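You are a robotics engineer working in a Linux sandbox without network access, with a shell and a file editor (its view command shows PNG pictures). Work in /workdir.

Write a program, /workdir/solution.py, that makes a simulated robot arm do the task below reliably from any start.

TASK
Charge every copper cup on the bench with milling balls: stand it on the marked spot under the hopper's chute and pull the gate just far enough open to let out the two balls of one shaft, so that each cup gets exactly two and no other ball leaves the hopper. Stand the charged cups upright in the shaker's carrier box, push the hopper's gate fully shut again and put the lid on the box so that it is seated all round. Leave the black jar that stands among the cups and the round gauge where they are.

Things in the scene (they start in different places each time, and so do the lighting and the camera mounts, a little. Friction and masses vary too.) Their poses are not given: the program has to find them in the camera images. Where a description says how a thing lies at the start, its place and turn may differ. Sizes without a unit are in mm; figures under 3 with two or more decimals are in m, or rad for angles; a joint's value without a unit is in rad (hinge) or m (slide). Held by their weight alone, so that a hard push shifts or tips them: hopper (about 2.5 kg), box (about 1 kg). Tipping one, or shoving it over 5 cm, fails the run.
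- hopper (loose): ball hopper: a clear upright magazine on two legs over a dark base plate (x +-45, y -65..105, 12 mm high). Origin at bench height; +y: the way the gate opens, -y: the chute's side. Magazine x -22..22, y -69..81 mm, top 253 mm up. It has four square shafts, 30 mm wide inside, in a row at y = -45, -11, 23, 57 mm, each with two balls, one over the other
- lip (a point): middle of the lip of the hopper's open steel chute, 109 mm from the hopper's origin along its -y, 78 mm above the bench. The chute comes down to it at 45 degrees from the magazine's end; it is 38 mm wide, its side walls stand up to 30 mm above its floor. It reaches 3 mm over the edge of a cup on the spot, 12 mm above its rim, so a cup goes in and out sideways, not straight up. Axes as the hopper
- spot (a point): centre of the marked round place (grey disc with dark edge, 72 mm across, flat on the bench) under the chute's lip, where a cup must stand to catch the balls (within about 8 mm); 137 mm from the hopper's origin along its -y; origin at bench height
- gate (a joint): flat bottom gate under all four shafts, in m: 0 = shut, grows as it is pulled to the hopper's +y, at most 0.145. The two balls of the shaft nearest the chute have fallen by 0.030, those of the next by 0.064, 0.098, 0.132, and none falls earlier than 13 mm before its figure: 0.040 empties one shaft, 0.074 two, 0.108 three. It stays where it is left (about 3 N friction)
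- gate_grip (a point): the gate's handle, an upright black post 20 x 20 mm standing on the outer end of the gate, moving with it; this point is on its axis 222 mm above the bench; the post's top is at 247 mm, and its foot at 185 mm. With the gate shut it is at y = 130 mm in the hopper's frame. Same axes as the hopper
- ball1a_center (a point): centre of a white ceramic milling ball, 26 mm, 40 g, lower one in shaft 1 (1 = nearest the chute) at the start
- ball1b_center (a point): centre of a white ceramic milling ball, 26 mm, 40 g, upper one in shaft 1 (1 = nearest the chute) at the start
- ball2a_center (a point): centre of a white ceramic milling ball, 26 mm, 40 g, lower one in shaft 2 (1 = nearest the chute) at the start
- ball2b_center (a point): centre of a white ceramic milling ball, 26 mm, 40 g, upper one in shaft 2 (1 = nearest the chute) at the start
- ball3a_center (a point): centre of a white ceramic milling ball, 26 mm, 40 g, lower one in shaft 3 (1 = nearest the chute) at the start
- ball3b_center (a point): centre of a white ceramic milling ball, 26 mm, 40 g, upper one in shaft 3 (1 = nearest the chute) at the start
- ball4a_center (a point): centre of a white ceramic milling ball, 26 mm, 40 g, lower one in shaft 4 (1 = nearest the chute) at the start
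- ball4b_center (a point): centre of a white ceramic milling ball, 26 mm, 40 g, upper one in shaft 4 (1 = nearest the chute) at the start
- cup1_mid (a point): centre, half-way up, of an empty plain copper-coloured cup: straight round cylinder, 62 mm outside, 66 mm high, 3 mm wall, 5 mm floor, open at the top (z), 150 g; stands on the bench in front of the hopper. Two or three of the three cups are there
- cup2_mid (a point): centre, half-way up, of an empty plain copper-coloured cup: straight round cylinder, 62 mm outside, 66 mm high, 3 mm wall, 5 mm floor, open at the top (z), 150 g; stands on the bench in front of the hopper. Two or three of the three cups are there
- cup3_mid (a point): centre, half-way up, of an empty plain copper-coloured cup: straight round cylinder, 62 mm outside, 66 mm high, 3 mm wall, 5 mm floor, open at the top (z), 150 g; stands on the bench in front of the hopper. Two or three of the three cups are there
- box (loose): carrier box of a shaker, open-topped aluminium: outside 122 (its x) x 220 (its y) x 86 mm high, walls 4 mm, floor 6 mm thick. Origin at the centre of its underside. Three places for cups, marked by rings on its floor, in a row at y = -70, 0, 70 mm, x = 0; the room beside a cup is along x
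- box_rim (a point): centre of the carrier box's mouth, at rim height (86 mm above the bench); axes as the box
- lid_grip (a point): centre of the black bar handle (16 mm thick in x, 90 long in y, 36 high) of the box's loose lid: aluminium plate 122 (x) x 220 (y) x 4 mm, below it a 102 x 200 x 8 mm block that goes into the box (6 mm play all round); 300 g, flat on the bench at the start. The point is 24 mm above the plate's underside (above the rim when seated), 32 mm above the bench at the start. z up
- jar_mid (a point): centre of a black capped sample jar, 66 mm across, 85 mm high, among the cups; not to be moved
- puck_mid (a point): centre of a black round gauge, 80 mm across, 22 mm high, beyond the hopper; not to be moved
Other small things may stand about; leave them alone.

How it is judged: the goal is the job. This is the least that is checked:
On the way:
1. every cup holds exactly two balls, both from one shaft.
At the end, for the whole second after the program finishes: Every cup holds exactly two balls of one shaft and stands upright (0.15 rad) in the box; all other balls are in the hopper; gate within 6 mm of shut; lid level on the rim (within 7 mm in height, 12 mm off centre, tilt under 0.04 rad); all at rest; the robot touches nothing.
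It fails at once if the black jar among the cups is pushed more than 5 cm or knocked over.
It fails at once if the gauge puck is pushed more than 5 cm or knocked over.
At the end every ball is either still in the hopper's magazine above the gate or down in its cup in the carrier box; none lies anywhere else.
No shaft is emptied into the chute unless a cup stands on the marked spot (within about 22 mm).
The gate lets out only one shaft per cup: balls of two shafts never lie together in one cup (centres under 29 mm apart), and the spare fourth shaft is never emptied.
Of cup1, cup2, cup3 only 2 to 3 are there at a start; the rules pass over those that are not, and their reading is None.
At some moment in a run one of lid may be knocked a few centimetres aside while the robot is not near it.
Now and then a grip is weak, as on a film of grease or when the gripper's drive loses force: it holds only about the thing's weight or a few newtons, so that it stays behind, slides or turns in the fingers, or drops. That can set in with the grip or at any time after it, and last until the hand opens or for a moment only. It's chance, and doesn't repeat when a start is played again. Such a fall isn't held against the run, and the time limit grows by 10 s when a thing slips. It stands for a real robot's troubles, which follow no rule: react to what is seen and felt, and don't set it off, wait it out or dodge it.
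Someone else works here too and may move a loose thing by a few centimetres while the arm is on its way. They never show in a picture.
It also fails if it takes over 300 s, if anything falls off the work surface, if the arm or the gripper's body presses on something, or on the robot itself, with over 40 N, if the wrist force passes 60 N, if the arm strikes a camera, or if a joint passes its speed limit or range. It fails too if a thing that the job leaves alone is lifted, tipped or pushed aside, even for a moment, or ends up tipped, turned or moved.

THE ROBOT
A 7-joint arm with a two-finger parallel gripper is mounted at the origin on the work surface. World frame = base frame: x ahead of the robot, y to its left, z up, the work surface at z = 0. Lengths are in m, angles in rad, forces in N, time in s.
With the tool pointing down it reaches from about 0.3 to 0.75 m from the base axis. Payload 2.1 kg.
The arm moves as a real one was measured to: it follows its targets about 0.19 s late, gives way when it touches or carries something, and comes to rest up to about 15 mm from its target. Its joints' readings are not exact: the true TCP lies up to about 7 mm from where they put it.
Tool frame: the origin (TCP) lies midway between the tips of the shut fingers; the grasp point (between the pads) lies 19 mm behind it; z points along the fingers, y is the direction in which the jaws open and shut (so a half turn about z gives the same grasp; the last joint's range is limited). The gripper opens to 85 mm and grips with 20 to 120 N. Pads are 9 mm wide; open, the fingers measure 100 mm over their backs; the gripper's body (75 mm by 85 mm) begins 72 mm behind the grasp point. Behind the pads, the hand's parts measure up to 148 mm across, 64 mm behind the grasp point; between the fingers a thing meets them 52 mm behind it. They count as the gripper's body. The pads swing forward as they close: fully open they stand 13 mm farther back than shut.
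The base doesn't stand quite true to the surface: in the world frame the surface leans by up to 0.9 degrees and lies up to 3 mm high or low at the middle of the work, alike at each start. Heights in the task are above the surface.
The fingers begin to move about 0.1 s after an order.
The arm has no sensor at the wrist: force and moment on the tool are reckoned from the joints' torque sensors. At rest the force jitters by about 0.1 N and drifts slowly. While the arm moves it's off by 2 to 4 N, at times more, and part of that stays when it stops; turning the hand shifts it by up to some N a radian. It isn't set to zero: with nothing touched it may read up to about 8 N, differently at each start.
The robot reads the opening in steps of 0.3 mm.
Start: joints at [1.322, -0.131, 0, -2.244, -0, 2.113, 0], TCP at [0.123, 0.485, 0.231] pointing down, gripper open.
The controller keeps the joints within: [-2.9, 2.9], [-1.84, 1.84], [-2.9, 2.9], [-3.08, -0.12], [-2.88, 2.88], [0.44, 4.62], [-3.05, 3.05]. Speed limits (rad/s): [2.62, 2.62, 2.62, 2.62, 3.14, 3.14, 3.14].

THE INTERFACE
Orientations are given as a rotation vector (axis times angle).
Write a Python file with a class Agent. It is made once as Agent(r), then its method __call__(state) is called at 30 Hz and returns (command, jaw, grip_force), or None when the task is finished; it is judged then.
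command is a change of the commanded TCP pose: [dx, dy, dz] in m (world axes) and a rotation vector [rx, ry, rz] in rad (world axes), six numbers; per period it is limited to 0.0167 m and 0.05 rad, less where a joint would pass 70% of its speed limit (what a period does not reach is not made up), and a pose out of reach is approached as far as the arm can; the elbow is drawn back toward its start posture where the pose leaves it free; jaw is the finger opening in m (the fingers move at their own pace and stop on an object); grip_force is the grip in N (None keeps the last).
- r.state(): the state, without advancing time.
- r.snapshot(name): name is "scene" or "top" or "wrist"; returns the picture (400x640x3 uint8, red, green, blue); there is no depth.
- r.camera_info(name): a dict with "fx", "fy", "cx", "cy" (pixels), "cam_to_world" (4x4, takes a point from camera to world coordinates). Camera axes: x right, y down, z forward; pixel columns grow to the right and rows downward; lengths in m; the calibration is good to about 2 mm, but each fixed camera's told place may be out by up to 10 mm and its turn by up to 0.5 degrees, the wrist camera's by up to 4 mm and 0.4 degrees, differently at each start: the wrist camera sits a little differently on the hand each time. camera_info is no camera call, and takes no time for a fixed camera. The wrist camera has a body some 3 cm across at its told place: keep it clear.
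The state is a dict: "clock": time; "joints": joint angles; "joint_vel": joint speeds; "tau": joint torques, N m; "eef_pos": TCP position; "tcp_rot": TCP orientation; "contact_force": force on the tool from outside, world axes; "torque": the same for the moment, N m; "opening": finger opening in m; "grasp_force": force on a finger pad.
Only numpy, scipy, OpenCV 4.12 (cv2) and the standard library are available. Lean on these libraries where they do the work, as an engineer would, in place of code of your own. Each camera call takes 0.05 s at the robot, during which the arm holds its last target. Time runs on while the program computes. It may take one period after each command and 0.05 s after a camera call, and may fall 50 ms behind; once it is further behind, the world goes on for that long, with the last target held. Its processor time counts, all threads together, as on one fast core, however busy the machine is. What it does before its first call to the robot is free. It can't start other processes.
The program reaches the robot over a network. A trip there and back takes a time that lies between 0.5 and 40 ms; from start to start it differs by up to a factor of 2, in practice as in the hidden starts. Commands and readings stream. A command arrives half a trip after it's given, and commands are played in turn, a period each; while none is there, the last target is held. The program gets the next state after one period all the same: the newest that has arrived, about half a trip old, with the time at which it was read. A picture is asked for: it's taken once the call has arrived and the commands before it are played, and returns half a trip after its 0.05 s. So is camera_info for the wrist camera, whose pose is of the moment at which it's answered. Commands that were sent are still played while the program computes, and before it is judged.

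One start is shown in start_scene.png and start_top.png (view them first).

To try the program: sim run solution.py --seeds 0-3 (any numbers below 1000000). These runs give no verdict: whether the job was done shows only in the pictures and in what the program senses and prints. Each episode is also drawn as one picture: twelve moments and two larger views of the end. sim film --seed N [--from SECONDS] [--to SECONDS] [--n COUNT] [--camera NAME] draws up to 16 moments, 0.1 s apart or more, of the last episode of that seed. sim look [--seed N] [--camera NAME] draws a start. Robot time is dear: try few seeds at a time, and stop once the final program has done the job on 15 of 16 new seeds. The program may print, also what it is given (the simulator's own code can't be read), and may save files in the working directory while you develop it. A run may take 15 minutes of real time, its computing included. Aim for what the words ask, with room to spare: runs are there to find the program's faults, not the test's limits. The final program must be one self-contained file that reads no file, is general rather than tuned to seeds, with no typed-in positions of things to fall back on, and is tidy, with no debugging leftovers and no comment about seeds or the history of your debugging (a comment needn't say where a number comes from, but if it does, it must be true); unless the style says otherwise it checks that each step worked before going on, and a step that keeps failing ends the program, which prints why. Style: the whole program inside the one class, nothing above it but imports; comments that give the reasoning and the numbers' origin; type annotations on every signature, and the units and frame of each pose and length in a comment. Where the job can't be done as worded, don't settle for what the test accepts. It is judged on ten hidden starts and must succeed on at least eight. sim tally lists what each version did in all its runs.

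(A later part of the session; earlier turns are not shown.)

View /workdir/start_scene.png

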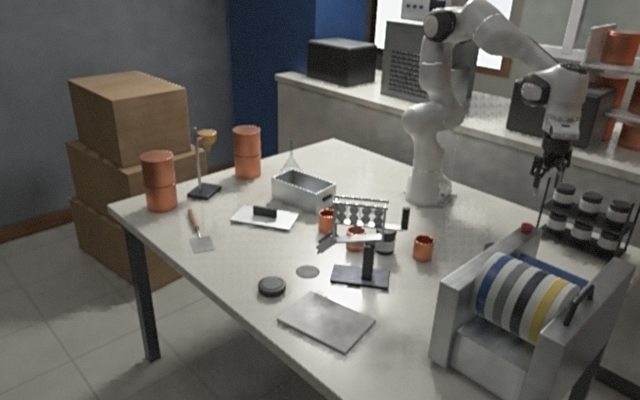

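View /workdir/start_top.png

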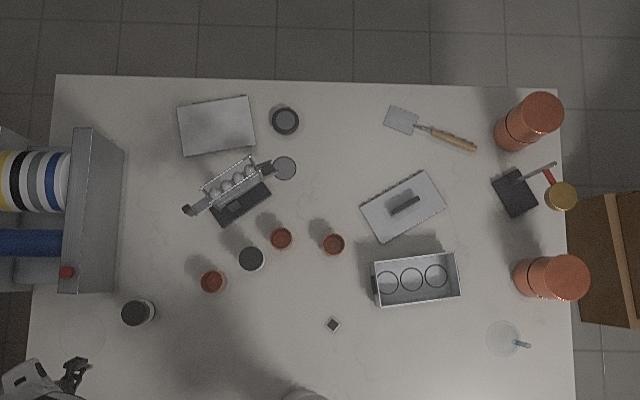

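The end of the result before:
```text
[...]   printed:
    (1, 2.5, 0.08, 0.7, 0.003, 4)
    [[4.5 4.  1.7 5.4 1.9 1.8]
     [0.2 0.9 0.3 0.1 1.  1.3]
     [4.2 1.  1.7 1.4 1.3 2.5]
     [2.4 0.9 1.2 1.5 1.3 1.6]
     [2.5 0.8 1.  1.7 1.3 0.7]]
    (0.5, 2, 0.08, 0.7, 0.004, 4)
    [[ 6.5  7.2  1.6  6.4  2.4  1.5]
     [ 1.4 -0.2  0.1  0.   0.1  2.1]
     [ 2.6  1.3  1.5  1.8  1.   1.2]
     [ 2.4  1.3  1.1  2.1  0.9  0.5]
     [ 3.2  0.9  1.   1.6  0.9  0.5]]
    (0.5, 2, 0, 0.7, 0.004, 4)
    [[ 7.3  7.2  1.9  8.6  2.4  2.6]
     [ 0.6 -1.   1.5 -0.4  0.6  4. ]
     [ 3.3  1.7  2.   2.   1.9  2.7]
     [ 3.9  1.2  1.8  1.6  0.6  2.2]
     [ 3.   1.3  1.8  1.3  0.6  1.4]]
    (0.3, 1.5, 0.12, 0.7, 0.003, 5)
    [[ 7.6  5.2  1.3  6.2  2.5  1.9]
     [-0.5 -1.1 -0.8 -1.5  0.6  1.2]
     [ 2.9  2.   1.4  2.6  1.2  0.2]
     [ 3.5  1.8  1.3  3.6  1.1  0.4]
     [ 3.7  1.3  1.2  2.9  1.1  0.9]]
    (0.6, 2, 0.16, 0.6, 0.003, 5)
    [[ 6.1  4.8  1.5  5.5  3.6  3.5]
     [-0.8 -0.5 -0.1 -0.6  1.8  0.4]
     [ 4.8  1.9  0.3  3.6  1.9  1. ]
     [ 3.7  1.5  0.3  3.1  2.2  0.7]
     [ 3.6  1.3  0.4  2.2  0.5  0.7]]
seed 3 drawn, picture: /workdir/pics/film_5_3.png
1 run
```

```bash
cd /workdir; cat > t10.py <<'E'
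from t4 import *
from multiprocessing import Pool
import solution; A=solution.Agent
log=pickle.load(open('data/s.pkl','rb'))
t=np.array([l[0]['clock'] for l in log]); q=np.array([l[0]['joints'] for l in log]); v=np.array([l[0]['joint_vel'] for l in log])
n=len(log)-7;a=savgol_filter(v,5,2,deriv=1,delta=1/30,axis=0)
qd=np.array([ik2(log[i][1][:3,3],log[i][1][:3,:3],q[i+7]) for i in range(n)])
Js=[jac(x,.107) for x in q]; Ms=[mass(x) for x in q]
for kx in (400,750):
  for d in (1,2,3,4,5):
     X=[];Y=[]
     for i in range(6,n):
      J=Js[i]; y=(Kq+J.T@np.diag([kx]*3+[15]*3)@J)@(qd[i-d]-q[i])
      x=np.c_[np.diag(v[i]),np.diag(np.sign(v[i])),np.eye(7),J[:3].T@J[:3]@v[i],J[3:].T@J[3:]@v[i],Ms[i]@a[i]]
      m=np.abs(v[i])>0.02; X.append(x[m]);Y.append(y[m])
     X=np.vstack(X);Y=np.concatenate(Y);c=np.linalg.lstsq(X,Y,rcond=None)[0]
     print(kx,d,'%.3f'%(np.std(Y-X@c)/np.std(Y)),c[:7].round(1),c[7:14].round(2),c[14:21].round(1),c[21:].round(2))
e=np.array([A.twist(l[2],A.shifted(np.eye(4),np.r_[l[0]['eef_pos'],l[0]['tcp_rot']])) for l in log]); off=np.array([A.twist(l[1],l[2]) for l in log])
k=slice(90,900)
cv2.imwrite('m2.png',plot([e[k,:3].T*1e3,e[k,3:].T*1e3,off[k,:3].T*1e3,v[k,[0,2,4,6]].T,v[k,[1,3,5]].T],t[k],w=1700,h=220))
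E
python3 t10.py
```

View /workdir/m2.png

```text
400 1 0.117 [ 9.5 10.1 13.9  8.   4.8  4.5  0.3] [ 0.1   0.91 -0.5   0.89  1.09  0.37  0.42] [-0.2 -1.4 -0.   0.4  0.4  0.  -0. ] [64.25  4.17  2.25]
400 2 0.087 [ 8.1  9.1 11.7  7.3  4.6  3.7  0.2] [ 0.1   1.01 -0.44  0.91  1.05  0.45  0.42] [-0.2 -1.4 -0.   0.4  0.3  0.  -0. ] [53.32  3.6   1.79]
400 3 0.061 [6.6 8.1 9.6 6.4 4.1 3.  0. ] [ 0.12  1.11 -0.38  0.96  1.03  0.53  0.43] [-0.2 -1.3 -0.   0.4  0.2  0.  -0. ] [42.06  3.02  1.36]
400 4 0.064 [ 5.   7.1  7.7  5.5  3.3  2.2 -0.1] [ 0.15  1.19 -0.34  1.01  1.01  0.57  0.43] [-0.1 -1.3 -0.   0.3  0.2 -0.  -0. ] [30.45  2.43  0.95]
400 5 0.112 [ 3.4  6.1  6.   4.6  2.2  1.4 -0.2] [ 0.17  1.24 -0.32  1.02  1.01  0.57  0.41] [-0.1 -1.2 -0.   0.3  0.2 -0.  -0. ] [18.56  1.81  0.61]
750 1 0.109 [ 9.3 11.  16.7  8.7  4.9  3.8  0.6] [ 0.31  1.22 -0.78  1.21  1.12  0.1   0.41] [-0.3 -2.3 -0.1  0.9  0.4  0.1 -0. ] [128.29   4.03   3.59]
750 2 0.081 [ 7.8 10.  13.9  7.9  4.7  3.1  0.6] [ 0.31  1.36 -0.68  1.26  1.08  0.21  0.41] [-0.3 -2.2 -0.1  0.9  0.3  0.  -0. ] [107.76   3.36   2.89]
750 3 0.061 [ 6.1  8.9 11.2  6.9  4.4  2.3  0.6] [ 0.34  1.5  -0.58  1.34  1.06  0.3   0.41] [-0.2 -2.1 -0.1  0.8  0.2  0.  -0. ] [86.51  2.71  2.21]
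750 4 0.072 [4.4 7.9 8.9 5.9 3.7 1.5 0.6] [ 0.38  1.6  -0.5   1.42  1.04  0.36  0.41] [-0.2 -2.1 -0.1  0.8  0.2 -0.  -0. ] [64.5   2.06  1.58]
750 5 0.124 [2.7 6.9 7.  4.9 2.6 0.7 0.6] [ 0.41  1.66 -0.46  1.45  1.05  0.37  0.39] [-0.2 -2.  -0.1  0.8  0.2 -0.  -0. ] [41.87  1.4   1.06]
```

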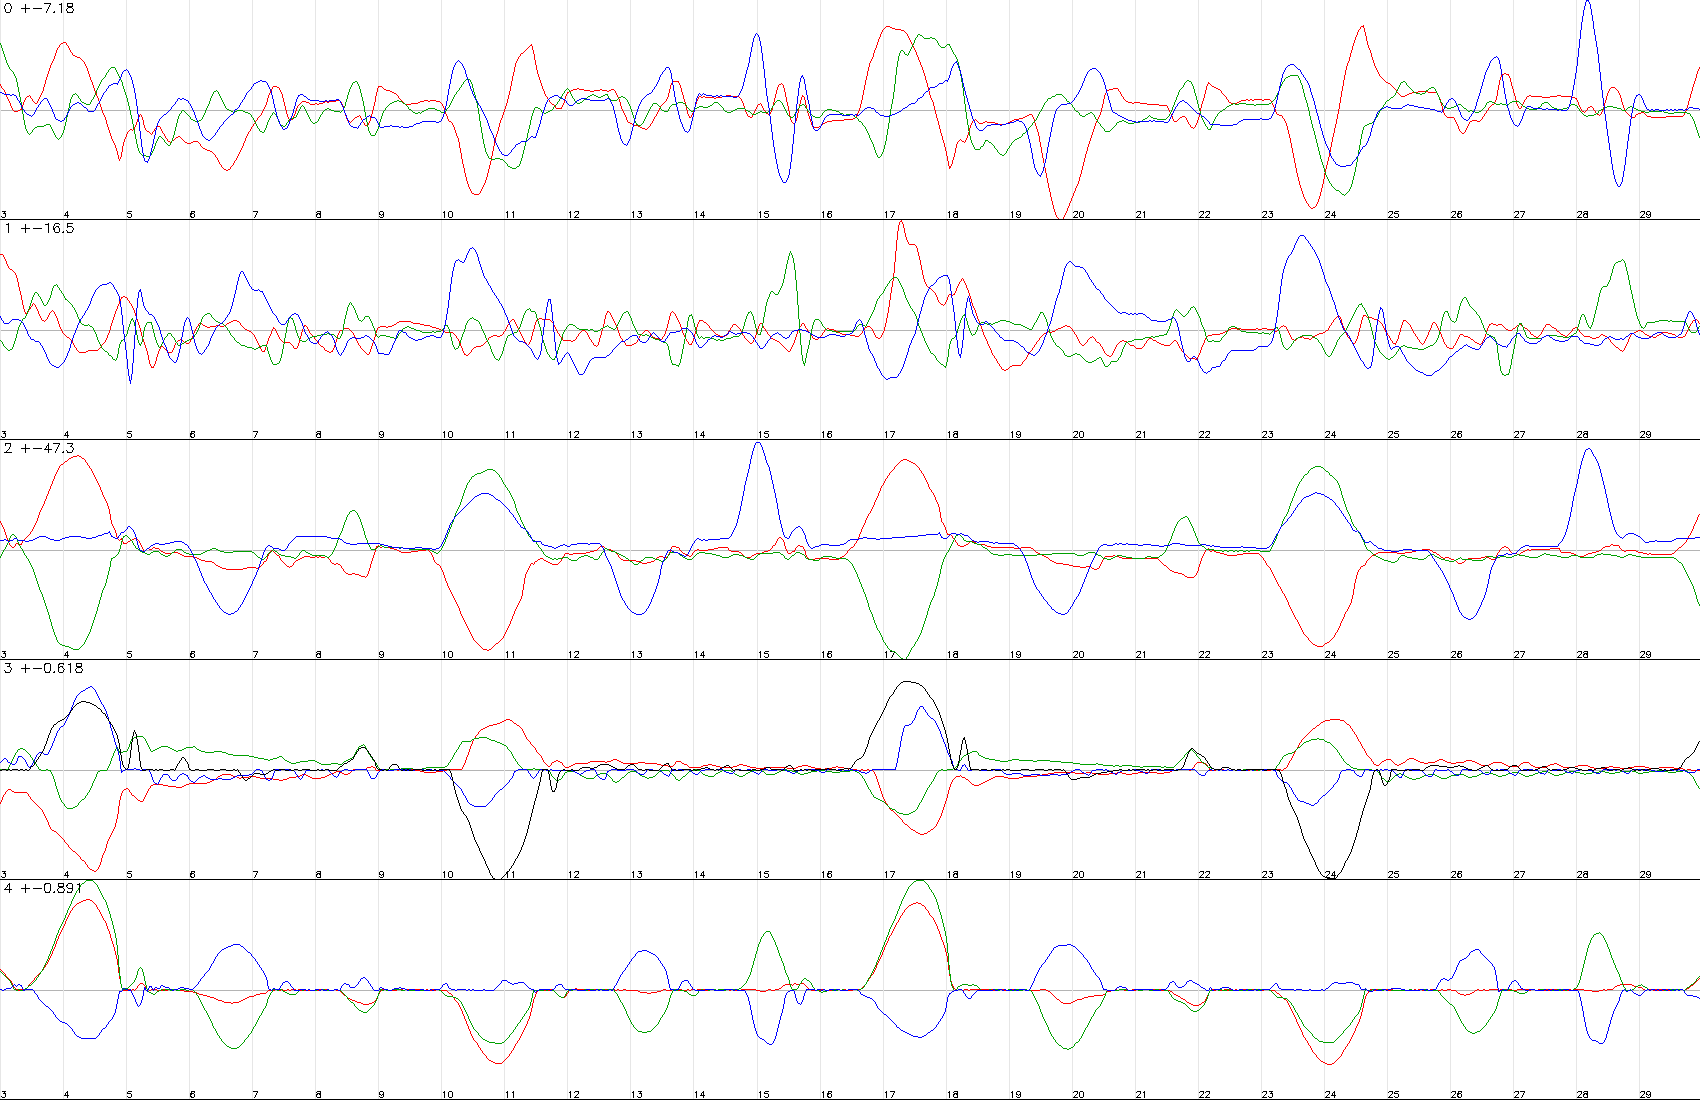

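```bash
cd /workdir; cat > ed.py <<'E'
def sub(f,a,b,n=1):
    p='src/'+[x for x in __import__('os').listdir('src') if x.startswith(f)][0]; s=open(p).read()
    assert s.count(a)>=1,('missing',a[:60]); assert n==0 or s.count(a)==n,('count',s.count(a),a[:60]); open(p,'w').write(s.replace(a,b))
def between(f,a,b,new):
    p='src/'+[x for x in __import__('os').listdir('src') if x.startswith(f)][0]; s=open(p).read()
    i=s.index(a); j=s.index(b,i) if b else len(s); open(p,'w').write(s[:i]+new+s[j:])
E
python3 - <<'E'
from ed import *
# vision: weights
sub('b','''        on_gate: bool = False  # moves along y with the hopper's gate
''','''        on_gate: bool = False  # moves along y with the hopper's gate
        density: float = 1.0  # of samples along it, and so its say
''')
sub('b','''            "lid": [part(oblong(0.007, 0.0435), 0.015, 0.048, "dark"),
                    part(oblong(0.061, 0.110), 0.012, 0.012, "edge")],''','''            # The plate's shadow can pass for its edge, so the handle has the greater say.
            "lid": [part(oblong(0.007, 0.0435), 0.015, 0.048, "dark", density=2.0),
                    part(oblong(0.061, 0.110), 0.012, 0.012, "edge", density=0.5)],''')
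sub('b','self.walk(outline, 2.5 * step)))','self.walk(outline, 2.5 * step / part.density)))')
sub('b','corners[hull]], 3.0)','corners[hull]], 3.0 / part.density)')
sub('b','''        charged: bool = False  # a cup for which a shaft has been emptied
''','''        on_spot: bool = False  # a cup seen on the spot, in one picture with the hopper
        charged: bool = False  # a cup for which a shaft has been emptied
''')
# planning
between('c','    def reachable(','        goal, free =','''    def elbow(self, stances: np.ndarray) -> np.ndarray:
        """Roughly joint 4 for each stance, from the triangle of shoulder, elbow and wrist.

        At -0.47 rad the arm is stretched straight, and beyond its reach it stays at that.
        """
        poses = self.tools(stances)
        axis = poses[:, :3, 2]
        to_shoulder = (0, 0, 0.333) - poses[:, :3, 3] + 0.298 * axis
        along = (to_shoulder * axis).sum(axis=1)
        across = np.linalg.norm(np.cross(to_shoulder, axis), axis=1) - 0.088
        upper, fore = np.hypot(0.316, 0.0825), np.hypot(0.384, 0.0825)
        cos = (along ** 2 + across ** 2 - upper ** 2 - fore ** 2) / (2 * upper * fore)
        return -0.467 - np.arccos(np.clip(cos, -1, 1))

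    def reachable(self, stance: np.ndarray, solids: np.ndarray) -> bool:
        """Whether the arm takes a stance in comfort, with its wrist clear of the solids.

        The controller draws joint 3 back to zero, so it is held there. The limits keep the
        wrist off the upper arm (joint 4), away from its singular postures (joints 4, 5, 6),
        and the last joint 0.25 rad inside its range.
        """
''')
sub('c','-2.9 < joints[3] < -0.7','-2.9 < joints[3] < self.STRETCHED')
sub('a','''    AMPLE =''','''    STRETCHED = -0.95  # rad at joint 4: 20 mm short of the arm's full reach
    AMPLE =''')
between('c','    def timed(',None,'''    def timed(self, stops: list, speed: float, blend: float) -> np.ndarray:
        """Stances, one per period, from the present one through the stops.

        Each leg is a minimum-jerk move with a peak of speed (m/s), 1.1 rad/s and 0.7 m/s^2 at
        most, and overlaps the last by the share blend of the shorter one's time. The whole is
        slowed if the elbow would pass 1.1 rad/s, well before the controller cuts commands.
        """
        legs = np.diff([self.stance, *stops], axis=0)
        legs = legs[np.abs(legs).max(axis=1) > 1e-4]
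        if not len(legs):
            return np.array(stops[-1:])
        lengths, turns = np.linalg.norm(legs[:, :3], axis=1), np.linalg.norm(legs[:, 3:], axis=1)
        times = np.maximum.reduce([1.875 * lengths / speed, 1.875 * turns / 1.1,
                                   np.sqrt(5.8 * lengths / 0.7), np.full(len(legs), 0.3)])
        for _ in range(2):
            starts = np.r_[0, np.cumsum(times[:-1] - blend * np.minimum(times[:-1], times[1:]))]
            clock = np.arange(1, np.ceil((starts + times).max() * self.RATE) + 1) / self.RATE
            u = np.clip((clock[:, None] - starts) / times, 0, 1)
            path = self.stance + (u ** 3 * (10 - 15 * u + 6 * u * u)) @ legs
            times *= np.clip(np.abs(np.diff(self.elbow(path))).max() * self.RATE / 1.1, 1, 2)
        return path

    def within_reach(self, stance: np.ndarray) -> np.ndarray:
        """A stance, moved toward or away from the base as far as the elbow needs."""
        outward = np.r_[stance[:2] / np.linalg.norm(stance[:2]), 0, 0, 0]
        options = stance + np.outer(sorted(np.arange(-30, 31) * 0.005, key=abs), outward)
        bends = self.elbow(options)
        return options[((bends < self.STRETCHED) & (bends > -2.95)).argmax()]

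    def route(self, goal: np.ndarray) -> np.ndarray:
        """The lowest up-across-down path to a stance that keeps clear of everything.

        At each height the straight way is tried, then ways that bow to the side. 30 mm are
        kept in the open, where the arm is fast and things may have been shifted; near the
        ends, as much as the ends themselves have.
        """
        solids = self.solids()
        spheres = self.hand(self.state["opening"] if self.held else max(self.jaw, self.state["opening"]))
        if self.held:
            spheres = np.vstack([spheres, self.load(self.held.kind, self.hold)])
        ends = np.array([self.stance, goal])
        end_gaps = np.minimum(self.clearance(ends, spheres, solids), self.AMPLE)
        lowest = ends[:, 2].max()
        heights = [lowest] + [z for z in (0.10, 0.15, 0.20, 0.26, 0.30, 0.33, 0.36) if z > lowest + 0.01]
        sideways = np.r_[goal[1] - self.stance[1], self.stance[0] - goal[0], 0, 0, 0]
        bows = (0, 0.3, -0.3) if np.linalg.norm(sideways) > 0.12 else (0,)
        options = [(0.5, z, bow) for z in heights for bow in bows if z < 0.21 or not bow]
        best = (-np.inf, None)
        for blend, z, bow in options + [(0.15, z, 0) for z in heights]:
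            stops = [np.r_[end[:2], z, end[3:]] for end in ends]
            if bow:
                stops.insert(1, np.mean(stops, axis=0) + bow * sideways)
            path = self.timed([*map(self.within_reach, stops), goal], 0.36, blend)
            probes = path[np.unique(np.cumsum(np.abs(np.diff(path, axis=0, prepend=path[:1]))
                                              @ (1, 1, 1, 0.1, 0.2)) // 0.018, return_index=True)[1]]
            off_ends = np.linalg.norm(probes[:, None, :2] - ends[:, :2], axis=2)
            wanted = np.minimum((end_gaps - 0.004 + 0.25 * off_ends).min(axis=1), 0.03)
            spare = (self.clearance(probes, spheres, solids) - wanted).min()
            bends = self.elbow(probes)
            if bends.max() > self.STRETCHED + 0.2 or bends.min() < -3.0:
                spare -= 1.0
            if spare > best[0]:
                best = (spare, path)
            if spare >= 0:
                break
        return best[1]

''')
between('c','        best = (-np.inf, ways[0])','            if gap > best[0] + 0.001','''        best = (-np.inf, ways[0])
        for way in ways:
            stops = [stance, *self.along(stance, way)]
            path = np.vstack([np.linspace(a, b, int(np.linalg.norm(b - a) / 0.012) + 2)
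                              for a, b in zip(stops, stops[1:])]
                             + self.along(stops[-1], np.outer(np.arange(0.015, 0.25, 0.02), (0, 0, 1))))
            gap = np.inf
            for spheres, bonus in bodies:
                if gap > max(best[0], self.SCANT):
                    gap = min(gap, self.clearance(path, spheres, solids).min() + bonus)
''')
sub('c','laden = [(self.hand(grip.width), 0.0), (load, tight)]','laden = [(load, tight), (self.hand(grip.width), 0.0)]')
sub('c','''            # The thing may stand closer to others than is ample; its way need be no roomier.
            tight = max(0.0, self.AMPLE - self.clearance(stance, load, solids)[0])''','''            # The thing may stand closer to others than is ample; its way need be no roomier,
            # and may lose the lift under the chute.
            tight = max(0.0, self.AMPLE + lift - self.clearance(stance, load, solids)[0])
            tight = min(tight, self.AMPLE - 0.002) if self.clearance(stance, load, solids)[0] > 0.002 else tight - lift''')
between('c','            # The thing may stand closer','            laden = [','''            # The thing may stand closer to others than is ample, and its way need be no
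            # roomier than that; under the chute it also gives up the lift.
            standing = self.clearance(stance, load, solids)[0]
            tight = self.AMPLE - min(standing, 0.012 - lift - 0.002)
''')
sub('c','"lid": Grip(0.040, 0.016, 0.016, (0.050,))}','"lid": Grip(0.040, 0.016, 0.016, (0.050, 0.034))}')
# servo
sub('d','''        self.yielding = False  # the hand is on something fixed: the servo does not wind up
''','''        # The directions in which the servo winds up until the error is gone, as a 6x6
        # projection (world frame): fewer than all while the hand is on something fixed.
        self.firm = np.eye(6)
        self.calm = np.zeros(3)  # N, world frame: the force reading before the present move
''')
sub('d','self.history[-3]','self.history[0]')
between('d','        if not self.yielding:','        command = self.twist','''        if np.linalg.norm(self.state["contact_force"] - self.calm) < 12.0:
            self.integral = self.integral + self.firm @ error * 2.5 / self.RATE
        damping = 0.08 * (advance * self.RATE - at_tcp @ self.state["joint_vel"])
        offset = 0.8 * error + self.integral + damping + at_tcp @ np.linalg.solve(springs, friction)
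''')
sub('d','frames[6] [:3, 3]','frames[6, :3, 3]')
sub('d','calm, recent = self.state["contact_force"], []','self.calm, recent = self.state["contact_force"], []')
sub('d','self.state["contact_force"] - calm)]','self.state["contact_force"] - self.calm)]')
sub('d','self.jaw, self.squeeze, self.yielding = 0.0, force, True','self.jaw, self.squeeze, self.firm = 0.0, force, np.zeros((6, 6))')
sub('d','self.stance[2], self.integral, self.yielding = height, start, True','self.stance[2], self.integral, self.firm = height, start, np.zeros((6, 6))')
sub('f','self.held, self.yielding = thing, False','self.held, self.firm, thing.on_spot = thing, np.eye(6), False')
sub('f','self.yielding = False','self.firm = np.eye(6)',0)
# finding
sub('e','''        height = 0.0
''','''        if thing.kind == "lid":  # without its handle in sight, it is too easily mistaken
            handle = view.project(thing.outward([[(0, y, 0.05) for y in (-0.04, 0, 0.04)]]))
            if view.read(view.in_sight(thing.pose[2, 3] + 0.05), handle).sum() < 2:
                return False
        height = 0.0
''')
sub('e','''        The small things beside the first are measured too, since the joints' errors cancel
        only between things seen in the same picture.''','''        The things near the hand are measured too, since the joints' errors cancel only
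        between things seen in the same picture.''')
between('e','        for other in self.things:\n            if (other.kind in ("cup", "jar"','        return view','''        for other in self.things[1:]:
            if other not in (*things, self.held) and self.distances(
                    np.r_[self.stance[:2], 0.01], self.solids(set(self.things) - {other})) < 0.09:
                self.find(view, other, 0.04 if other.kind in ("cup", "lid") else 0.012)
''')
# task
sub('f','leans = [self.stance[4]] if self.held else [0.0]','leans = [self.stance[4]] if self.held else [0.0, 0.26, -0.26, 0.5, -0.5]')
sub('c','''        dislike = (0.001 * np.abs(stances[:, 3] - liked_yaw) + 0.002 * (stances[:, 4] < 0)
                   + 0.01 * np.abs(np.abs(stances[:, 4]) - self.LEANS[0]))''','''        dislike = (0.001 * np.abs(stances[:, 3] - liked_yaw) + 0.002 * (stances[:, 4] < 0)
                   + 0.01 * np.abs(np.abs(stances[:, 4]) - grip.lean))''')
sub('c','''        width: float
''','''        width: float
        lean: float  # rad, the liked one
''')
sub('c','0.062, (0.085, 0.073))','0.062, 0.26, (0.085, 0.073))'); sub('c','0.016, 0.016, (0.050','0.016, 0.016, 0.0, (0.050')
sub('f','''        yield from self.measure(cup, self.hopper)
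''','''        yield from self.measure(cup, self.hopper)
        off = np.linalg.norm(cup.xy - self.spot()[:2])
        if off > 0.008:
            raise self.Mishap(f"the cup stands {off:.3f} m off the spot")
        cup.on_spot = True
''')
sub('f','if cup is not self.held and np.linalg.norm(cup.xy - self.spot()[:2]) < 0.007:','if cup.on_spot:')
between('f','        def at_post(','    def find_gate','''        def at_post(gate: float, height: float) -> np.ndarray:
            """The stance with the pads' middle at a height (m) on the post's axis."""
            stance = np.r_[hopper.outward((0, self.POST_Y + gate, height)), hopper.yaw, lean]
            return stance + np.r_[0.016 * self.tools(stance)[0, :3, 2], 0, 0]

        # At 0.232 m the tips pass the gate plate and the knuckles pass the magazine's top by
        # 20 mm; at 0.30 m the tips are 35 mm above the post. 46 mm of opening fit beside the
        # magazine. Far out, the hand has to lean back toward the base.
        grip_height, look_height, opening = 0.232, 0.30, 0.046
        for lean in (0.0, -0.2, -0.4, -0.6):
            if self.elbow(np.array([at_post(gate, look_height) for gate in (hopper.gate, goal)])
                          ).max() < self.STRETCHED - 0.1:
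                break
        self.jaw, pulled = opening, False
        for _ in range(5):
            standoff = at_post(hopper.gate, look_height)
            yield from self.travel(standoff)
            view = yield from self.look()
            self.find_gate(view)
            if np.abs(at_post(hopper.gate, look_height) - standoff)[:2].max() > 0.012:
                continue
            if self.gate_zero is None:
                self.gate_zero = hopper.gate
            short = goal + self.gate_zero - hopper.gate
            if abs(short) < 0.005 if cup else pulled and short > -0.0025:
                return
            yield from self.glide([at_post(hopper.gate, z) for z in (look_height - 0.01, grip_height)])
            yield from self.settle(0.0015)
            yield from self.close_hand(0.020, 20.0)
            # Once the first balls may have dropped, they have also knocked the cup a little.
            if cup and short > 0.025:
                self.watch_cup(cup)
            # Only along the gate's way is the arm firm, so that it does not wrench the hopper.
            # Shutting aims 2 mm past the stop: a few N, too little to tip the hopper.
            way, relaxed = np.r_[self.BENCH[:3, :3] @ hopper.pose[:3, 1], 0, 0, 0], self.integral
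            self.firm = np.outer(way, way)
            yield from self.glide([at_post(goal + self.gate_zero - 0.002 * (not cup), grip_height)], 0.07)
            yield from self.settle(0.003)
            hopper.gate, pulled = hopper.inward(self.measured()[:3, 3])[1] - self.POST_Y, True
            self.stance, self.integral = at_post(hopper.gate, grip_height), relaxed
            self.firm = np.zeros((6, 6))
            yield from self.open_hand(opening)
            self.firm = np.eye(6)
            yield from self.glide([at_post(hopper.gate, look_height)], 0.2)
        raise self.Mishap(f"the gate stays at {hopper.gate:.3f} m instead of {goal:.3f} m")

''')
between('f','    def watch_cup','    def charge','''    def watch_cup(self, cup: Thing) -> None:
        """A last check from the top, unless the arm hides them, that neither cup nor hopper
        has been moved. Within one picture that camera is good to about 4 mm."""
        known = [(thing, thing.pose, thing.gate) for thing in (cup, self.hopper)]
        view = self.top_view()
        if all([self.find(view, thing) for thing, _, _ in known]):
            if np.linalg.norm(cup.xy - self.spot()[:2]) > 0.012:
                cup.on_spot = False
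                raise self.Mishap("the cup is no longer on the spot")
        for thing, pose, gate in known:
            thing.pose, thing.gate = pose, gate

''')
E
sh build.sh; OMP_NUM_THREADS=1 python3 off.py 66 76 | cut -c50-;  time sim run dev.py --seeds 3; cat runs/$(ls runs | tail -1)/log.txt
```

```text
7 | gap j69 p52 b69 l39 c69 | 14 y-1.1 l0.26 0.1s | 14 y-1.1 l0.26 0.1s | slot 2 lid 16 gate 1111
6 j0.88 | gap j69 p69 b62 l69 c-1 | 14 y-1.4 l0.26 0.1s | 14 y0.7 l0.26 0.1s | 14 y-1.4 l0.26 0.1s | slot 2 lid 15 gate 1111
1 j0.85 | gap j69 p69 b69 l7 c69 | 14 y-1.2 l0.26 0.1s | 14 y-1.2 l0.26 0.1s | 14 y-1.2 l0.26 0.1s | slot 1 lid 15 gate 1111
4 | gap j69 p69 b69 l-33 c69 | 14 y-1.9 l0.26 0.1s | 14 y-0.9 l0.26 0.1s | slot 2 lid None gate 1111
2 j0.86 | gap j69 p69 b69 l63 c50 | 14 y-1.0 l0.26 0.1s | 14 y-1.0 l0.26 0.1s | 14 y-0.5 l0.26 0.1s | slot 2 lid 15 gate 1111
8 j0.83 | gap j69 p69 b69 l4 c69 | 14 y-1.2 l0.26 0.1s | 14 y-1.2 l0.26 0.1s | 14 y0.1 l0.26 0.1s | slot 1 lid 15 gate 1111
0 j0.83 | gap j69 p69 b69 l69 c-33 | 13 y1.3 l-0.26 0.1s | 14 y-1.6 l0.26 0.1s | 14 y-1.6 l0.26 0.1s | slot 1 lid 15 gate 1111
6 | gap j69 p51 b69 l-21 c69 | 14 y-1.2 l0.26 0.1s | 14 y-1.2 l0.26 0.1s | slot 1 lid 15 gate 1111
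7 | gap j69 p69 b69 l69 c69 | 14 y-0.8 l0.26 0.1s | 14 y-1.9 l0.26 0.1s | 12 y2.8 l0.26 0.1s | slot 2 lid 15 gate 1111
8 j0.93 | gap j69 p69 b69 l69 c-21 | 14 y-1.7 l0.26 0.1s | 14 y-1.7 l0.26 0.1s | 13 y0.9 l-0.26 0.1s | slot 1 lid 16 gate 1111
seed 3: ran (154.42 s, 9.35 s of it while the program computed)
  peaks (forces smoothed over 0.04 s; joint_speed as a share of its limit): {'wrist_N': 12.93, 'joint_speed': 0.43}; upsets: ['cup1 was moved 25 mm at 8.3 s', 'lid knocked at 41.7 s']
  printed:
    DIR /workdir/runs/226204848
    49 s: a cup holds 1 balls instead of 2; trying again
    88 s: the gate stays at 0.073 m instead of 0.074 m; trying again
    110 s: the gate stays at 0.073 m instead of 0.074 m; trying again
    131 s: the gate stays at 0.073 m instead of 0.074 m; trying again
    Stopped: a step failed four times, last because the gate stays at 0.073 m instead of 0.074 m
seed 3 drawn, picture: /workdir/pics/film_6_3.png
1 run
0.0 VIEW 1 [0.123 0.481 0.239 1.322 0.   ]
0.0 VIEW 2 [0.123 0.481 0.239 1.322 0.   ]
5.3 VIEW 3 [0.5   0.056 0.36  0.    0.   ]
5.3   find 3 box True [ 463.  -250.5    2.8] d [-9.  -7.5  2.8] yaw -7.4 g 0.0 sup [0.31, 0.97]
5.3   find 3 hopper True [621.2  40.5   3.2] d [ -0.8 -13.5   3.2] yaw 20.5 g 0.9 sup [0.21, 0.92]
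5.3   find 3 lid True [ 6.545e+02 -2.951e+02  4.000e-01] d [ -9.5 -16.1   0.4] yaw 9.1 g 0.0 sup [0.26, 0.78]
5.3   find 3 cup True [453.1 -54.6   0.9] d [-3.9 -6.6  0.9] yaw -0.0 g 0.0 sup [0.55, 0.55]
5.3   find 3 cup True [ 4.545e+02  8.890e+01 -2.000e-01] d [ 0.5 -7.1 -0.2] yaw 0.0 g 0.0 sup [0.97, 0.93]
5.3   find 3 cup True [462.7 240.9  -1.2] d [ 5.7 -8.1 -1.2] yaw 0.0 g 0.0 sup [0.9, 0.9]
5.3   find 3 puck False [811.  63.   0.] d [0. 0. 0.] yaw 0.0 g 0.0 sup [0.01, 0.0]
5.3   find 3 jar True [382.1 164.9  -0.5] d [ 6.1 -3.1 -0.5] yaw -0.0 g 0.0 sup [0.71, 0.68]
5.3   find 3 jar False [271. 435.   0.] d [0. 0. 0.] yaw 0.0 g 0.0 sup [0.0, 0.0]
5.3   find 3 box True [ 462.9 -250.5    3. ] d [-8.3  0.   3. ] yaw -7.4 g 0.0 sup [0.63, 0.99]
5.3   find 3 hopper True [621.3  40.4   3. ] d [ 0.1 -6.1  3. ] yaw 20.5 g 1.1 sup [0.76, 0.92]
5.3   find 3 lid True [ 6.545e+02 -2.950e+02  6.000e-01] d [-8.8 -8.5  0.6] yaw 9.1 g 0.0 sup [0.31, 0.79]
5.3   find 3 cup True [ 4.532e+02 -5.490e+01  2.000e-01] d [-3.1  0.5  0.2] yaw -0.0 g 0.0 sup [0.56, 0.55]
5.3   find 3 cup True [4.545e+02 8.860e+01 2.000e-01] d [1.3 0.1 0.2] yaw 0.0 g 0.0 sup [0.93, 0.93]
5.3   find 3 cup True [462.7 240.9  -1.3] d [ 6.5 -0.6 -1.3] yaw 0.0 g 0.0 sup [0.88, 0.9]
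5.3   find 3 puck False [810.2  55.5   0. ] d [0. 0. 0.] yaw 0.0 g 0.0 sup [0.0, 0.0]
5.3   find 3 jar True [382.3 164.7   0. ] d [7.1 4.2 0. ] yaw -0.0 g 0.0 sup [0.61, 0.68]
5.3   find 3 jar False [270.2 427.5   0. ] d [0. 0. 0.] yaw 0.0 g 0.0 sup [0.0, 0.0]
5.3 STEP fetch
9.4 VIEW 4 [ 0.458 -0.067  0.105 -1.213  0.26 ]
9.4   find 4 cup True [441.5 -24.1  -3. ] d [-11.6  30.9  -3.2] yaw 0.0 g 0.0 sup [0.0, 1.0]
9.4   find 4 box False [ 462.9 -250.5    3. ] d [0. 0. 0.] yaw -7.4 g 0.0 sup [0.0, 0.02]
10.6 VIEW 5 [ 0.446 -0.037  0.102 -1.213  0.26 ]
10.6   find 5 cup True [441.8 -23.5  -2.7] d [0.3 0.6 0.3] yaw 0.0 g 0.0 sup [1.0, 1.0]
10.6   balls 0
12.3 close [ 0.44  -0.018  0.03  -1.213  0.26 ] [-1.3 -0.5  0.1]
12.8 closed 0.060333000000000005 68.02921840542695
13.5 VIEW 6 [ 0.44  -0.018  0.05  -1.213  0.26 ]
13.5   hold [ -1.3   0.1 -20.9] sup 0.99 tilt [0.    0.002]
17.2 VIEW 7 [ 0.692 -0.15   0.148 -1.213  0.26 ]
17.2   hold [ -1.2   0.1 -20.6] sup 1.00 tilt [0.003 0.01 ]
17.2   find 7 hopper True [619.4  49.8  -2.5] d [-1.9  9.4 -5.5] yaw 20.6 g 1.1 sup [0.11, 1.0]
17.2   find 7 lid False [ 6.545e+02 -2.950e+02  6.000e-01] d [0. 0. 0.] yaw 9.1 g 0.0 sup [0.11, 1.0]
17.2 PUT [ 0.666 -0.075  0.032 -1.211  0.26 ] 0.085 [[0.007, -0.018, 0.072]] [[0.0, 0.0, 0.004], [0.011, -0.028, 0.004], [0.011, -0.028, 0.02]] 0.0156
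21.1 touch -1.0 xyerr [ 0.2 -0.2]
22.4 VIEW 8 [ 0.673 -0.093  0.104 -1.211  0.26 ]
22.4   find 8 cup True [665.8 -80.2  -3.6] d [-2.  -1.1 -0.1] yaw 0.5 g 0.0 sup [1.0, 1.0]
22.4   find 8 hopper True [6.199e+02 5.220e+01 1.000e-01] d [0.5 2.4 2.6] yaw 20.9 g 1.1 sup [0.62, 0.1]
22.4   find 8 lid False [ 6.545e+02 -2.950e+02  6.000e-01] d [0. 0. 0.] yaw 9.1 g 0.0 sup [0.62, 0.1]
22.4 STEP charge
26.2 VIEW 9 [0.573 0.175 0.284 0.364 0.   ]
26.2   find 9 hopper True [620.1  46.5   0.8] d [ 0.2 -5.6  0.7] yaw 20.3 g 2.0 sup [0.26, 0.79]
26.2   gate 2.1 [0.0, 0.25, 0.05, 0.03, 0.03, 0.65, 0.05, 0.0, 0.03, 0.01, 0.0]
27.6 close [0.574 0.17  0.217 0.355 0.   ] [-1.1 -0.7 -0.1]
28.1 closed 0.019383 22.824827134609222
28.1 VIEW 10 [0.574 0.17  0.217 0.355 0.   ]
28.1   find 10 cup True [ 6.692e+02 -8.720e+01 -1.000e-01] d [ 3.5 -7.   3.5] yaw 0.5 g 0.0 sup [0.33, 0.75]
28.1   find 10 hopper True [6.214e+02 4.430e+01 1.000e-01] d [ 1.5 -2.2 -0.8] yaw 21.9 g 2.1 sup [0.57, 0.59]
30.8 VIEW 11 [0.561 0.205 0.285 0.355 0.   ]
30.8   find 11 hopper True [619.4  45.4   1.8] d [-0.5 -1.1  0.9] yaw 20.3 g 37.5 sup [0.85, 0.85]
30.8   gate 37.6 [0.0, 0.0, 0.08, 0.05, 0.0, 0.73, 0.05, 0.0, 0.05, 0.01, 0.0]
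30.8 STEP stow
34.7 VIEW 12 [ 0.673 -0.101  0.098 -1.216  0.44 ]
34.7   find 12 cup True [671.3 -91.4  -3.3] d [  5.5 -11.2   0.3] yaw 0.6 g 0.0 sup [0.01, 1.0]
34.7   find 12 hopper True [ 6.205e+02  5.090e+01 -6.000e-01] d [ 1.2  5.6 -2.4] yaw 20.7 g 37.6 sup [0.31, 0.95]
34.7   find 12 lid False [ 6.545e+02 -2.950e+02  6.000e-01] d [0. 0. 0.] yaw 9.1 g 0.0 sup [0.31, 0.95]
36.3 VIEW 13 [ 0.676 -0.104  0.102 -1.21   0.26 ]
36.3   find 13 cup True [670.7 -91.9  -2.9] d [-0.6 -0.5  0.4] yaw 0.6 g 0.0 sup [1.0, 1.0]
36.3   find 13 hopper True [ 6.203e+02  5.090e+01 -5.000e-01] d [-0.2 -0.1  0. ] yaw 20.5 g 37.6 sup [1.0, 1.0]
36.3   find 13 lid False [ 6.545e+02 -2.950e+02  6.000e-01] d [0. 0. 0.] yaw 9.1 g 0.0 sup [1.0, 1.0]
36.3   balls 2
38.2 close [ 0.669 -0.086  0.03  -1.212  0.26 ] [-0.   0.3 -0.6]
38.7 closed 0.060333000000000005 69.54510079244756
40.1 VIEW 14 [ 0.679 -0.114  0.05  -1.212  0.26 ]
40.1   hold [ -1.9   0.1 -21.3] sup 1.00 tilt [-0.002  0.005]
42.9 VIEW 15 [ 0.46  -0.274  0.148 -1.701  0.26 ]
42.9   hold [ -1.9  -0.1 -21.5] sup 0.99 tilt [0.007 0.006]
42.9   find 15 box True [ 466.8 -240.8   -2.4] d [ 3.8  9.7 -5.4] yaw -7.1 g 0.0 sup [0.14, 0.85]
45.8 PUT [ 0.459 -0.306  0.037 -1.694  0.26 ] 0.073 [[-0.002, -0.019, 0.072]] [[0.0, 0.0, 0.02]] 0.0029
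48.1 touch -3.7 xyerr [ 0.5 -0.3]
49.3 VIEW 16 [ 0.456 -0.325  0.106 -1.694  0.26 ]
49.3   find 16 cup True [ 4.551e+02 -3.089e+02  1.000e-01] d [-3.7  1.1  0.3] yaw -27.1 g 0.0 sup [0.74, 0.75]
49.3   find 16 box True [ 464.6 -238.8    1.3] d [-2.2  2.   3.7] yaw -6.6 g 0.0 sup [0.35, 0.68]
49.3   balls 1
49.3 RECOVER
49.7 STEP fetch
52.2 VIEW 17 [ 0.459  0.076  0.105 -1.212  0.26 ]
52.2   find 17 cup True [452.4  98.3  -1.5] d [-2.1  9.7 -1.8] yaw 0.0 g 0.0 sup [0.0, 1.0]
52.2   find 17 jar False [382.3 164.7   0. ] d [0. 0. 0.] yaw -0.0 g 0.0 sup [0.14, 0.38]
52.2   balls 0
53.8 close [ 0.45   0.104  0.031 -1.212  0.26 ] [-1.3  0.1  0.2]
54.3 closed 0.058695000000000004 66.07782807823241
55.1 VIEW 18 [ 0.45   0.104  0.051 -1.212  0.26 ]
55.1   hold [ -1.4   0.4 -21. ] sup 0.97 tilt [-0.002  0.003]
59.2 VIEW 19 [ 0.692 -0.139  0.144 -1.212  0.26 ]
59.2   hold [ -1.4   0.5 -20.9] sup 1.00 tilt [-0.001  0.005]
59.2   find 19 hopper True [620.5  53.8  -0.9] d [ 0.2  2.9 -0.4] yaw 20.5 g 37.6 sup [1.0, 1.0]
59.2   find 19 lid False [ 6.545e+02 -2.950e+02  6.000e-01] d [0. 0. 0.] yaw 9.1 g 0.0 sup [1.0, 1.0]
59.2 PUT [ 0.668 -0.071  0.034 -1.213  0.26 ] 0.085 [[0.007, -0.018, 0.072]] [[0.0, 0.0, 0.004], [0.011, -0.028, 0.004], [0.011, -0.028, 0.02]] 0.0157
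62.9 touch -1.8 xyerr [0.3 0.2]
64.2 VIEW 20 [ 0.674 -0.089  0.104 -1.213  0.26 ]
64.2   find 20 cup True [667.3 -75.6  -3.3] d [-1.7 -0.8 -0.6] yaw 0.2 g 0.0 sup [1.0, 1.0]
64.2   find 20 hopper True [6.201e+02 5.220e+01 2.000e-01] d [-0.4 -1.6  1.1] yaw 20.8 g 37.6 sup [0.72, 0.72]
64.2 STEP charge
68.0 VIEW 21 [0.561 0.209 0.284 0.363 0.   ]
68.0   find 21 hopper True [620.6  44.7   1.4] d [ 0.6 -7.5  1.2] yaw 20.3 g 38.0 sup [0.3, 0.84]
68.0   gate 38.1 [0.0, 0.0, 0.05, 0.03, 0.0, 0.73, 0.05, 0.0, 0.0, 0.01, 0.0]
69.5 close [0.562 0.202 0.217 0.354 0.   ] [-1.2 -0.4  0. ]
70.0 closed 0.019383 22.818523943424225
70.0 VIEW 22 [0.562 0.202 0.217 0.354 0.   ]
70.0   find 22 cup True [ 6.702e+02 -8.270e+01 -1.000e-01] d [ 2.9 -7.2  3.2] yaw 0.2 g 0.0 sup [0.34, 0.72]
70.0   find 22 hopper True [6.205e+02 4.690e+01 1.000e-01] d [ 0.   2.3 -1.4] yaw 21.9 g 38.1 sup [0.54, 0.63]
72.5 VIEW 23 [0.55  0.235 0.285 0.354 0.   ]
72.5   find 23 hopper True [618.8  44.7   1.7] d [-1.6  0.1  0.3] yaw 20.4 g 69.5 sup [0.85, 0.84]
72.5   gate 69.5 [0.0, 0.0, 0.03, 0.03, 0.0, 0.74, 0.06, 0.08, 0.08, 0.01, 0.0]
74.0 close [0.549 0.232 0.218 0.355 0.   ] [-1.3  0.4  0.3]
74.5 closed 0.019110000000000002 22.509415447711945
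76.5 VIEW 24 [0.548 0.235 0.286 0.355 0.   ]
76.5   find 24 hopper True [619.5  44.6   1.2] d [ 0.8 -0.  -0.6] yaw 20.5 g 70.6 sup [0.82, 0.82]
76.5   gate 70.5 [0.0, 0.0, 0.08, 0.03, 0.0, 0.73, 0.11, 0.11, 0.03, 0.01, 0.0]
78.1 close [0.549 0.232 0.217 0.358 0.   ] [-1.1 -0.4  0.3]
78.6 closed 0.019383 22.345636188983917
80.4 VIEW 25 [0.548 0.234 0.285 0.358 0.   ]
80.4   find 25 hopper True [619.2  44.8   1.8] d [-0.2  0.3  0.6] yaw 20.6 g 69.9 sup [0.82, 0.82]
80.4   gate 69.9 [0.0, 0.0, 0.05, 0.0, 0.03, 0.71, 0.05, 0.08, 0.09, 0.0, 0.0]
81.9 close [0.549 0.232 0.218 0.36  0.   ] [-1.2 -0.2  0.3]
82.4 closed 0.019110000000000002 22.19307392835617
84.3 VIEW 26 [0.548 0.234 0.286 0.36  0.   ]
84.3   find 26 hopper True [619.1  44.5   1.5] d [ 0.2 -0.2 -0.3] yaw 20.7 g 70.3 sup [0.81, 0.81]
84.3   gate 70.4 [0.0, 0.0, 0.05, 0.0, 0.0, 0.73, 0.03, 0.08, 0.0, 0.01, 0.0]
85.8 close [0.548 0.232 0.218 0.36  0.   ] [-1.4  0.1  0.3]
86.3 closed 0.019383 22.174777686595917
88.2 RECOVER
88.6 STEP charge
88.8 VIEW 27 [0.548 0.234 0.286 0.36  0.   ]
88.8   find 27 hopper True [ 6.202e+02  4.500e+01 -1.000e-01] d [ 1.   0.4 -1.6] yaw 20.5 g 70.4 sup [0.7, 0.7]
88.8   gate 70.4 [0.0, 0.0, 0.05, 0.0, 0.0, 0.67, 0.03, 0.0, 0.05, 0.0, 0.0]
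90.4 close [0.55  0.233 0.216 0.358 0.   ] [-1.2  0.2 -0.1]
90.9 closed 0.019383 22.2380268573761
93.1 VIEW 28 [0.549 0.235 0.284 0.358 0.   ]
93.1   find 28 hopper True [619.1  45.    1.8] d [-0.8  0.1  1.9] yaw 20.8 g 69.9 sup [0.84, 0.84]
93.1   gate 69.9 [0.0, 0.0, 0.11, 0.0, 0.03, 0.73, 0.05, 0.05, 0.08, 0.01, 0.0]
94.6 close [0.548 0.232 0.218 0.363 0.   ] [-1.   0.   0.3]
95.1 closed 0.019383 22.250942587852478
97.3 VIEW 29 [0.547 0.234 0.286 0.363 0.   ]
97.3   find 29 hopper True [619.   44.9   1.6] d [ 0.1 -0.1 -0.2] yaw 20.8 g 70.1 sup [0.84, 0.84]
97.3   gate 70.3 [0.0, 0.0, 0.05, 0.0, 0.0, 0.71, 0.05, 0.08, 0.05, 0.0, 0.0]
98.8 close [0.548 0.232 0.218 0.364 0.   ] [-1.3 -0.1  0.3]
99.3 closed 0.019383 22.126078605651855
101.5 VIEW 30 [0.547 0.235 0.286 0.364 0.   ]
101.5   find 30 hopper True [619.   45.2   1.9] d [0.1 0.3 0.3] yaw 20.9 g 70.9 sup [0.85, 0.87]
101.5   gate 70.1 [0.0, 0.0, 0.03, 0.0, 0.76, 0.76, 0.03, 0.11, 0.08, 0.0, 0.0]
103.1 close [0.547 0.232 0.218 0.365 0.   ] [-1.3  0.   0.3]
103.6 closed 0.019110000000000002 22.18467950820923
105.8 VIEW 31 [0.547 0.235 0.286 0.365 0.   ]
105.8   find 31 hopper True [618.8  45.1   2. ] d [-0.1 -0.   0. ] yaw 21.0 g 70.3 sup [0.84, 0.84]
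105.8   gate 70.3 [0.0, 0.0, 0.03, 0.0, 0.0, 0.76, 0.05, 0.11, 0.05, 0.01, 0.0]
107.2 close [0.547 0.232 0.218 0.366 0.   ] [-1.3 -0.1  0.4]
107.7 closed 0.019110000000000002 22.136894166469574
109.8 RECOVER
110.2 STEP charge
110.3 VIEW 32 [0.546 0.235 0.286 0.366 0.   ]
110.3   find 32 hopper True [6.202e+02 4.520e+01 5.000e-01] d [ 1.4  0.1 -1.6] yaw 20.9 g 70.9 sup [0.7, 0.7]
110.3   gate 70.8 [0.0, 0.0, 0.08, 0.0, 0.0, 0.68, 0.11, 0.11, 0.08, 0.0, 0.0]
111.9 close [0.548 0.233 0.217 0.365 0.   ] [-1.3  0.3 -0.1]
112.4 closed 0.019383 22.35125720500946
114.7 VIEW 33 [0.548 0.234 0.285 0.365 0.   ]
114.7   find 33 hopper True [619.   45.2   1.5] d [-0.9  0.1  1. ] yaw 21.0 g 69.8 sup [0.85, 0.83]
114.7   gate 69.8 [0.0, 0.0, 0.08, 0.0, 0.03, 0.73, 0.11, 0.03, 0.09, 0.0, 0.0]
116.3 close [0.547 0.232 0.218 0.367 0.   ] [-1.1 -0.2  0.1]
116.8 closed 0.019383 22.156668305397034
119.0 VIEW 34 [0.546 0.235 0.286 0.367 0.   ]
119.0   find 34 hopper True [618.9  45.2   1.6] d [ 0.  -0.   0.1] yaw 21.1 g 70.5 sup [0.81, 0.81]
119.0   gate 70.5 [0.0, 0.0, 0.08, 0.03, 0.0, 0.71, 0.05, 0.11, 0.04, 0.01, 0.0]
120.4 close [0.547 0.232 0.218 0.369 0.   ] [-1.2 -0.1  0.3]
120.9 closed 0.019110000000000002 22.232708036899567
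123.2 VIEW 35 [0.546 0.234 0.286 0.369 0.   ]
123.2   find 35 hopper True [619.1  45.3   1.6] d [ 0.2  0.1 -0.1] yaw 21.2 g 70.3 sup [0.86, 0.86]
123.2   gate 70.3 [0.0, 0.0, 0.05, 0.0, 0.03, 0.73, 0.05, 0.05, 0.07, 0.01, 0.0]
124.6 close [0.547 0.232 0.218 0.37  0.   ] [-1.3 -0.1  0.3]
125.1 closed 0.019110000000000002 22.214182913303375
127.3 VIEW 36 [0.546 0.234 0.286 0.37  0.   ]
127.3   find 36 hopper True [618.8  45.3   1.8] d [-0.2  0.1  0.2] yaw 21.2 g 70.1 sup [0.83, 0.83]
127.3   gate 70.1 [0.0, 0.0, 0.05, 0.0, 0.0, 0.73, 0.05, 0.08, 0.08, 0.0, 0.0]
128.7 close [0.546 0.232 0.218 0.37  0.   ] [-1.3 -0.   0.3]
129.2 closed 0.019110000000000002 22.257585525512695
131.2 RECOVER
131.6 STEP charge
131.8 VIEW 37 [0.545 0.234 0.286 0.37  0.   ]
131.8   find 37 hopper True [6.202e+02 4.540e+01 3.000e-01] d [ 1.5  0.1 -1.6] yaw 21.2 g 70.9 sup [0.69, 0.69]
131.8   gate 70.8 [0.0, 0.0, 0.08, 0.03, 0.03, 0.67, 0.03, 0.08, 0.0, 0.0, 0.0]
133.5 close [0.547 0.233 0.216 0.37  0.   ] [-1.2  0.3 -0.1]
134.0 closed 0.019383 22.368930280208588
136.3 VIEW 38 [0.547 0.234 0.284 0.37  0.   ]
136.3   find 38 hopper True [619.1  45.5   1.1] d [-0.9  0.2  0.8] yaw 21.3 g 69.7 sup [0.83, 0.83]
136.3   gate 69.6 [0.0, 0.0, 0.05, 0.0, 0.03, 0.73, 0.08, 0.05, 0.08, 0.0, 0.0]
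137.9 close [0.547 0.231 0.217 0.372 0.   ] [-1.1 -0.1  0.1]
138.4 closed 0.019383 22.17696636915207
140.6 VIEW 39 [0.545 0.235 0.285 0.372 0.   ]
140.6   find 39 hopper True [619.   45.5   0.8] d [-0.1 -0.  -0.4] yaw 21.3 g 70.3 sup [0.84, 0.84]
140.6   gate 70.3 [0.0, 0.0, 0.08, 0.0, 0.0, 0.71, 0.03, 0.05, 0.05, 0.0, 0.0]
142.3 close [0.546 0.232 0.217 0.372 0.   ] [-1.3 -0.2  0.2]
142.8 closed 0.019383 22.202982902526855
145.0 VIEW 40 [0.545 0.234 0.285 0.372 0.   ]
145.0   find 40 hopper True [618.7  45.5   1.8] d [-0.2  0.   1.1] yaw 21.4 g 70.2 sup [0.84, 0.84]
145.0   gate 70.2 [0.0, 0.0, 0.08, 0.0, 0.0, 0.73, 0.03, 0.08, 0.07, 0.01, 0.0]
146.4 close [0.546 0.232 0.218 0.374 0.   ] [-1.3 -0.1  0.3]
146.9 closed 0.019110000000000002 22.306540310382843
149.1 VIEW 41 [0.545 0.234 0.286 0.374 0.   ]
149.1   find 41 hopper True [619.   45.5   1.5] d [ 0.2 -0.  -0.4] yaw 21.5 g 70.4 sup [0.84, 0.84]
149.1   gate 70.4 [0.0, 0.0, 0.08, 0.0, 0.0, 0.76, 0.03, 0.08, 0.05, 0.01, 0.0]
150.5 close [0.546 0.232 0.218 0.375 0.   ] [-1.2 -0.1  0.4]
151.0 closed 0.019383 22.150294482707977

real	3m12.679s
user	0m0.021s
sys	0m0.008s
```

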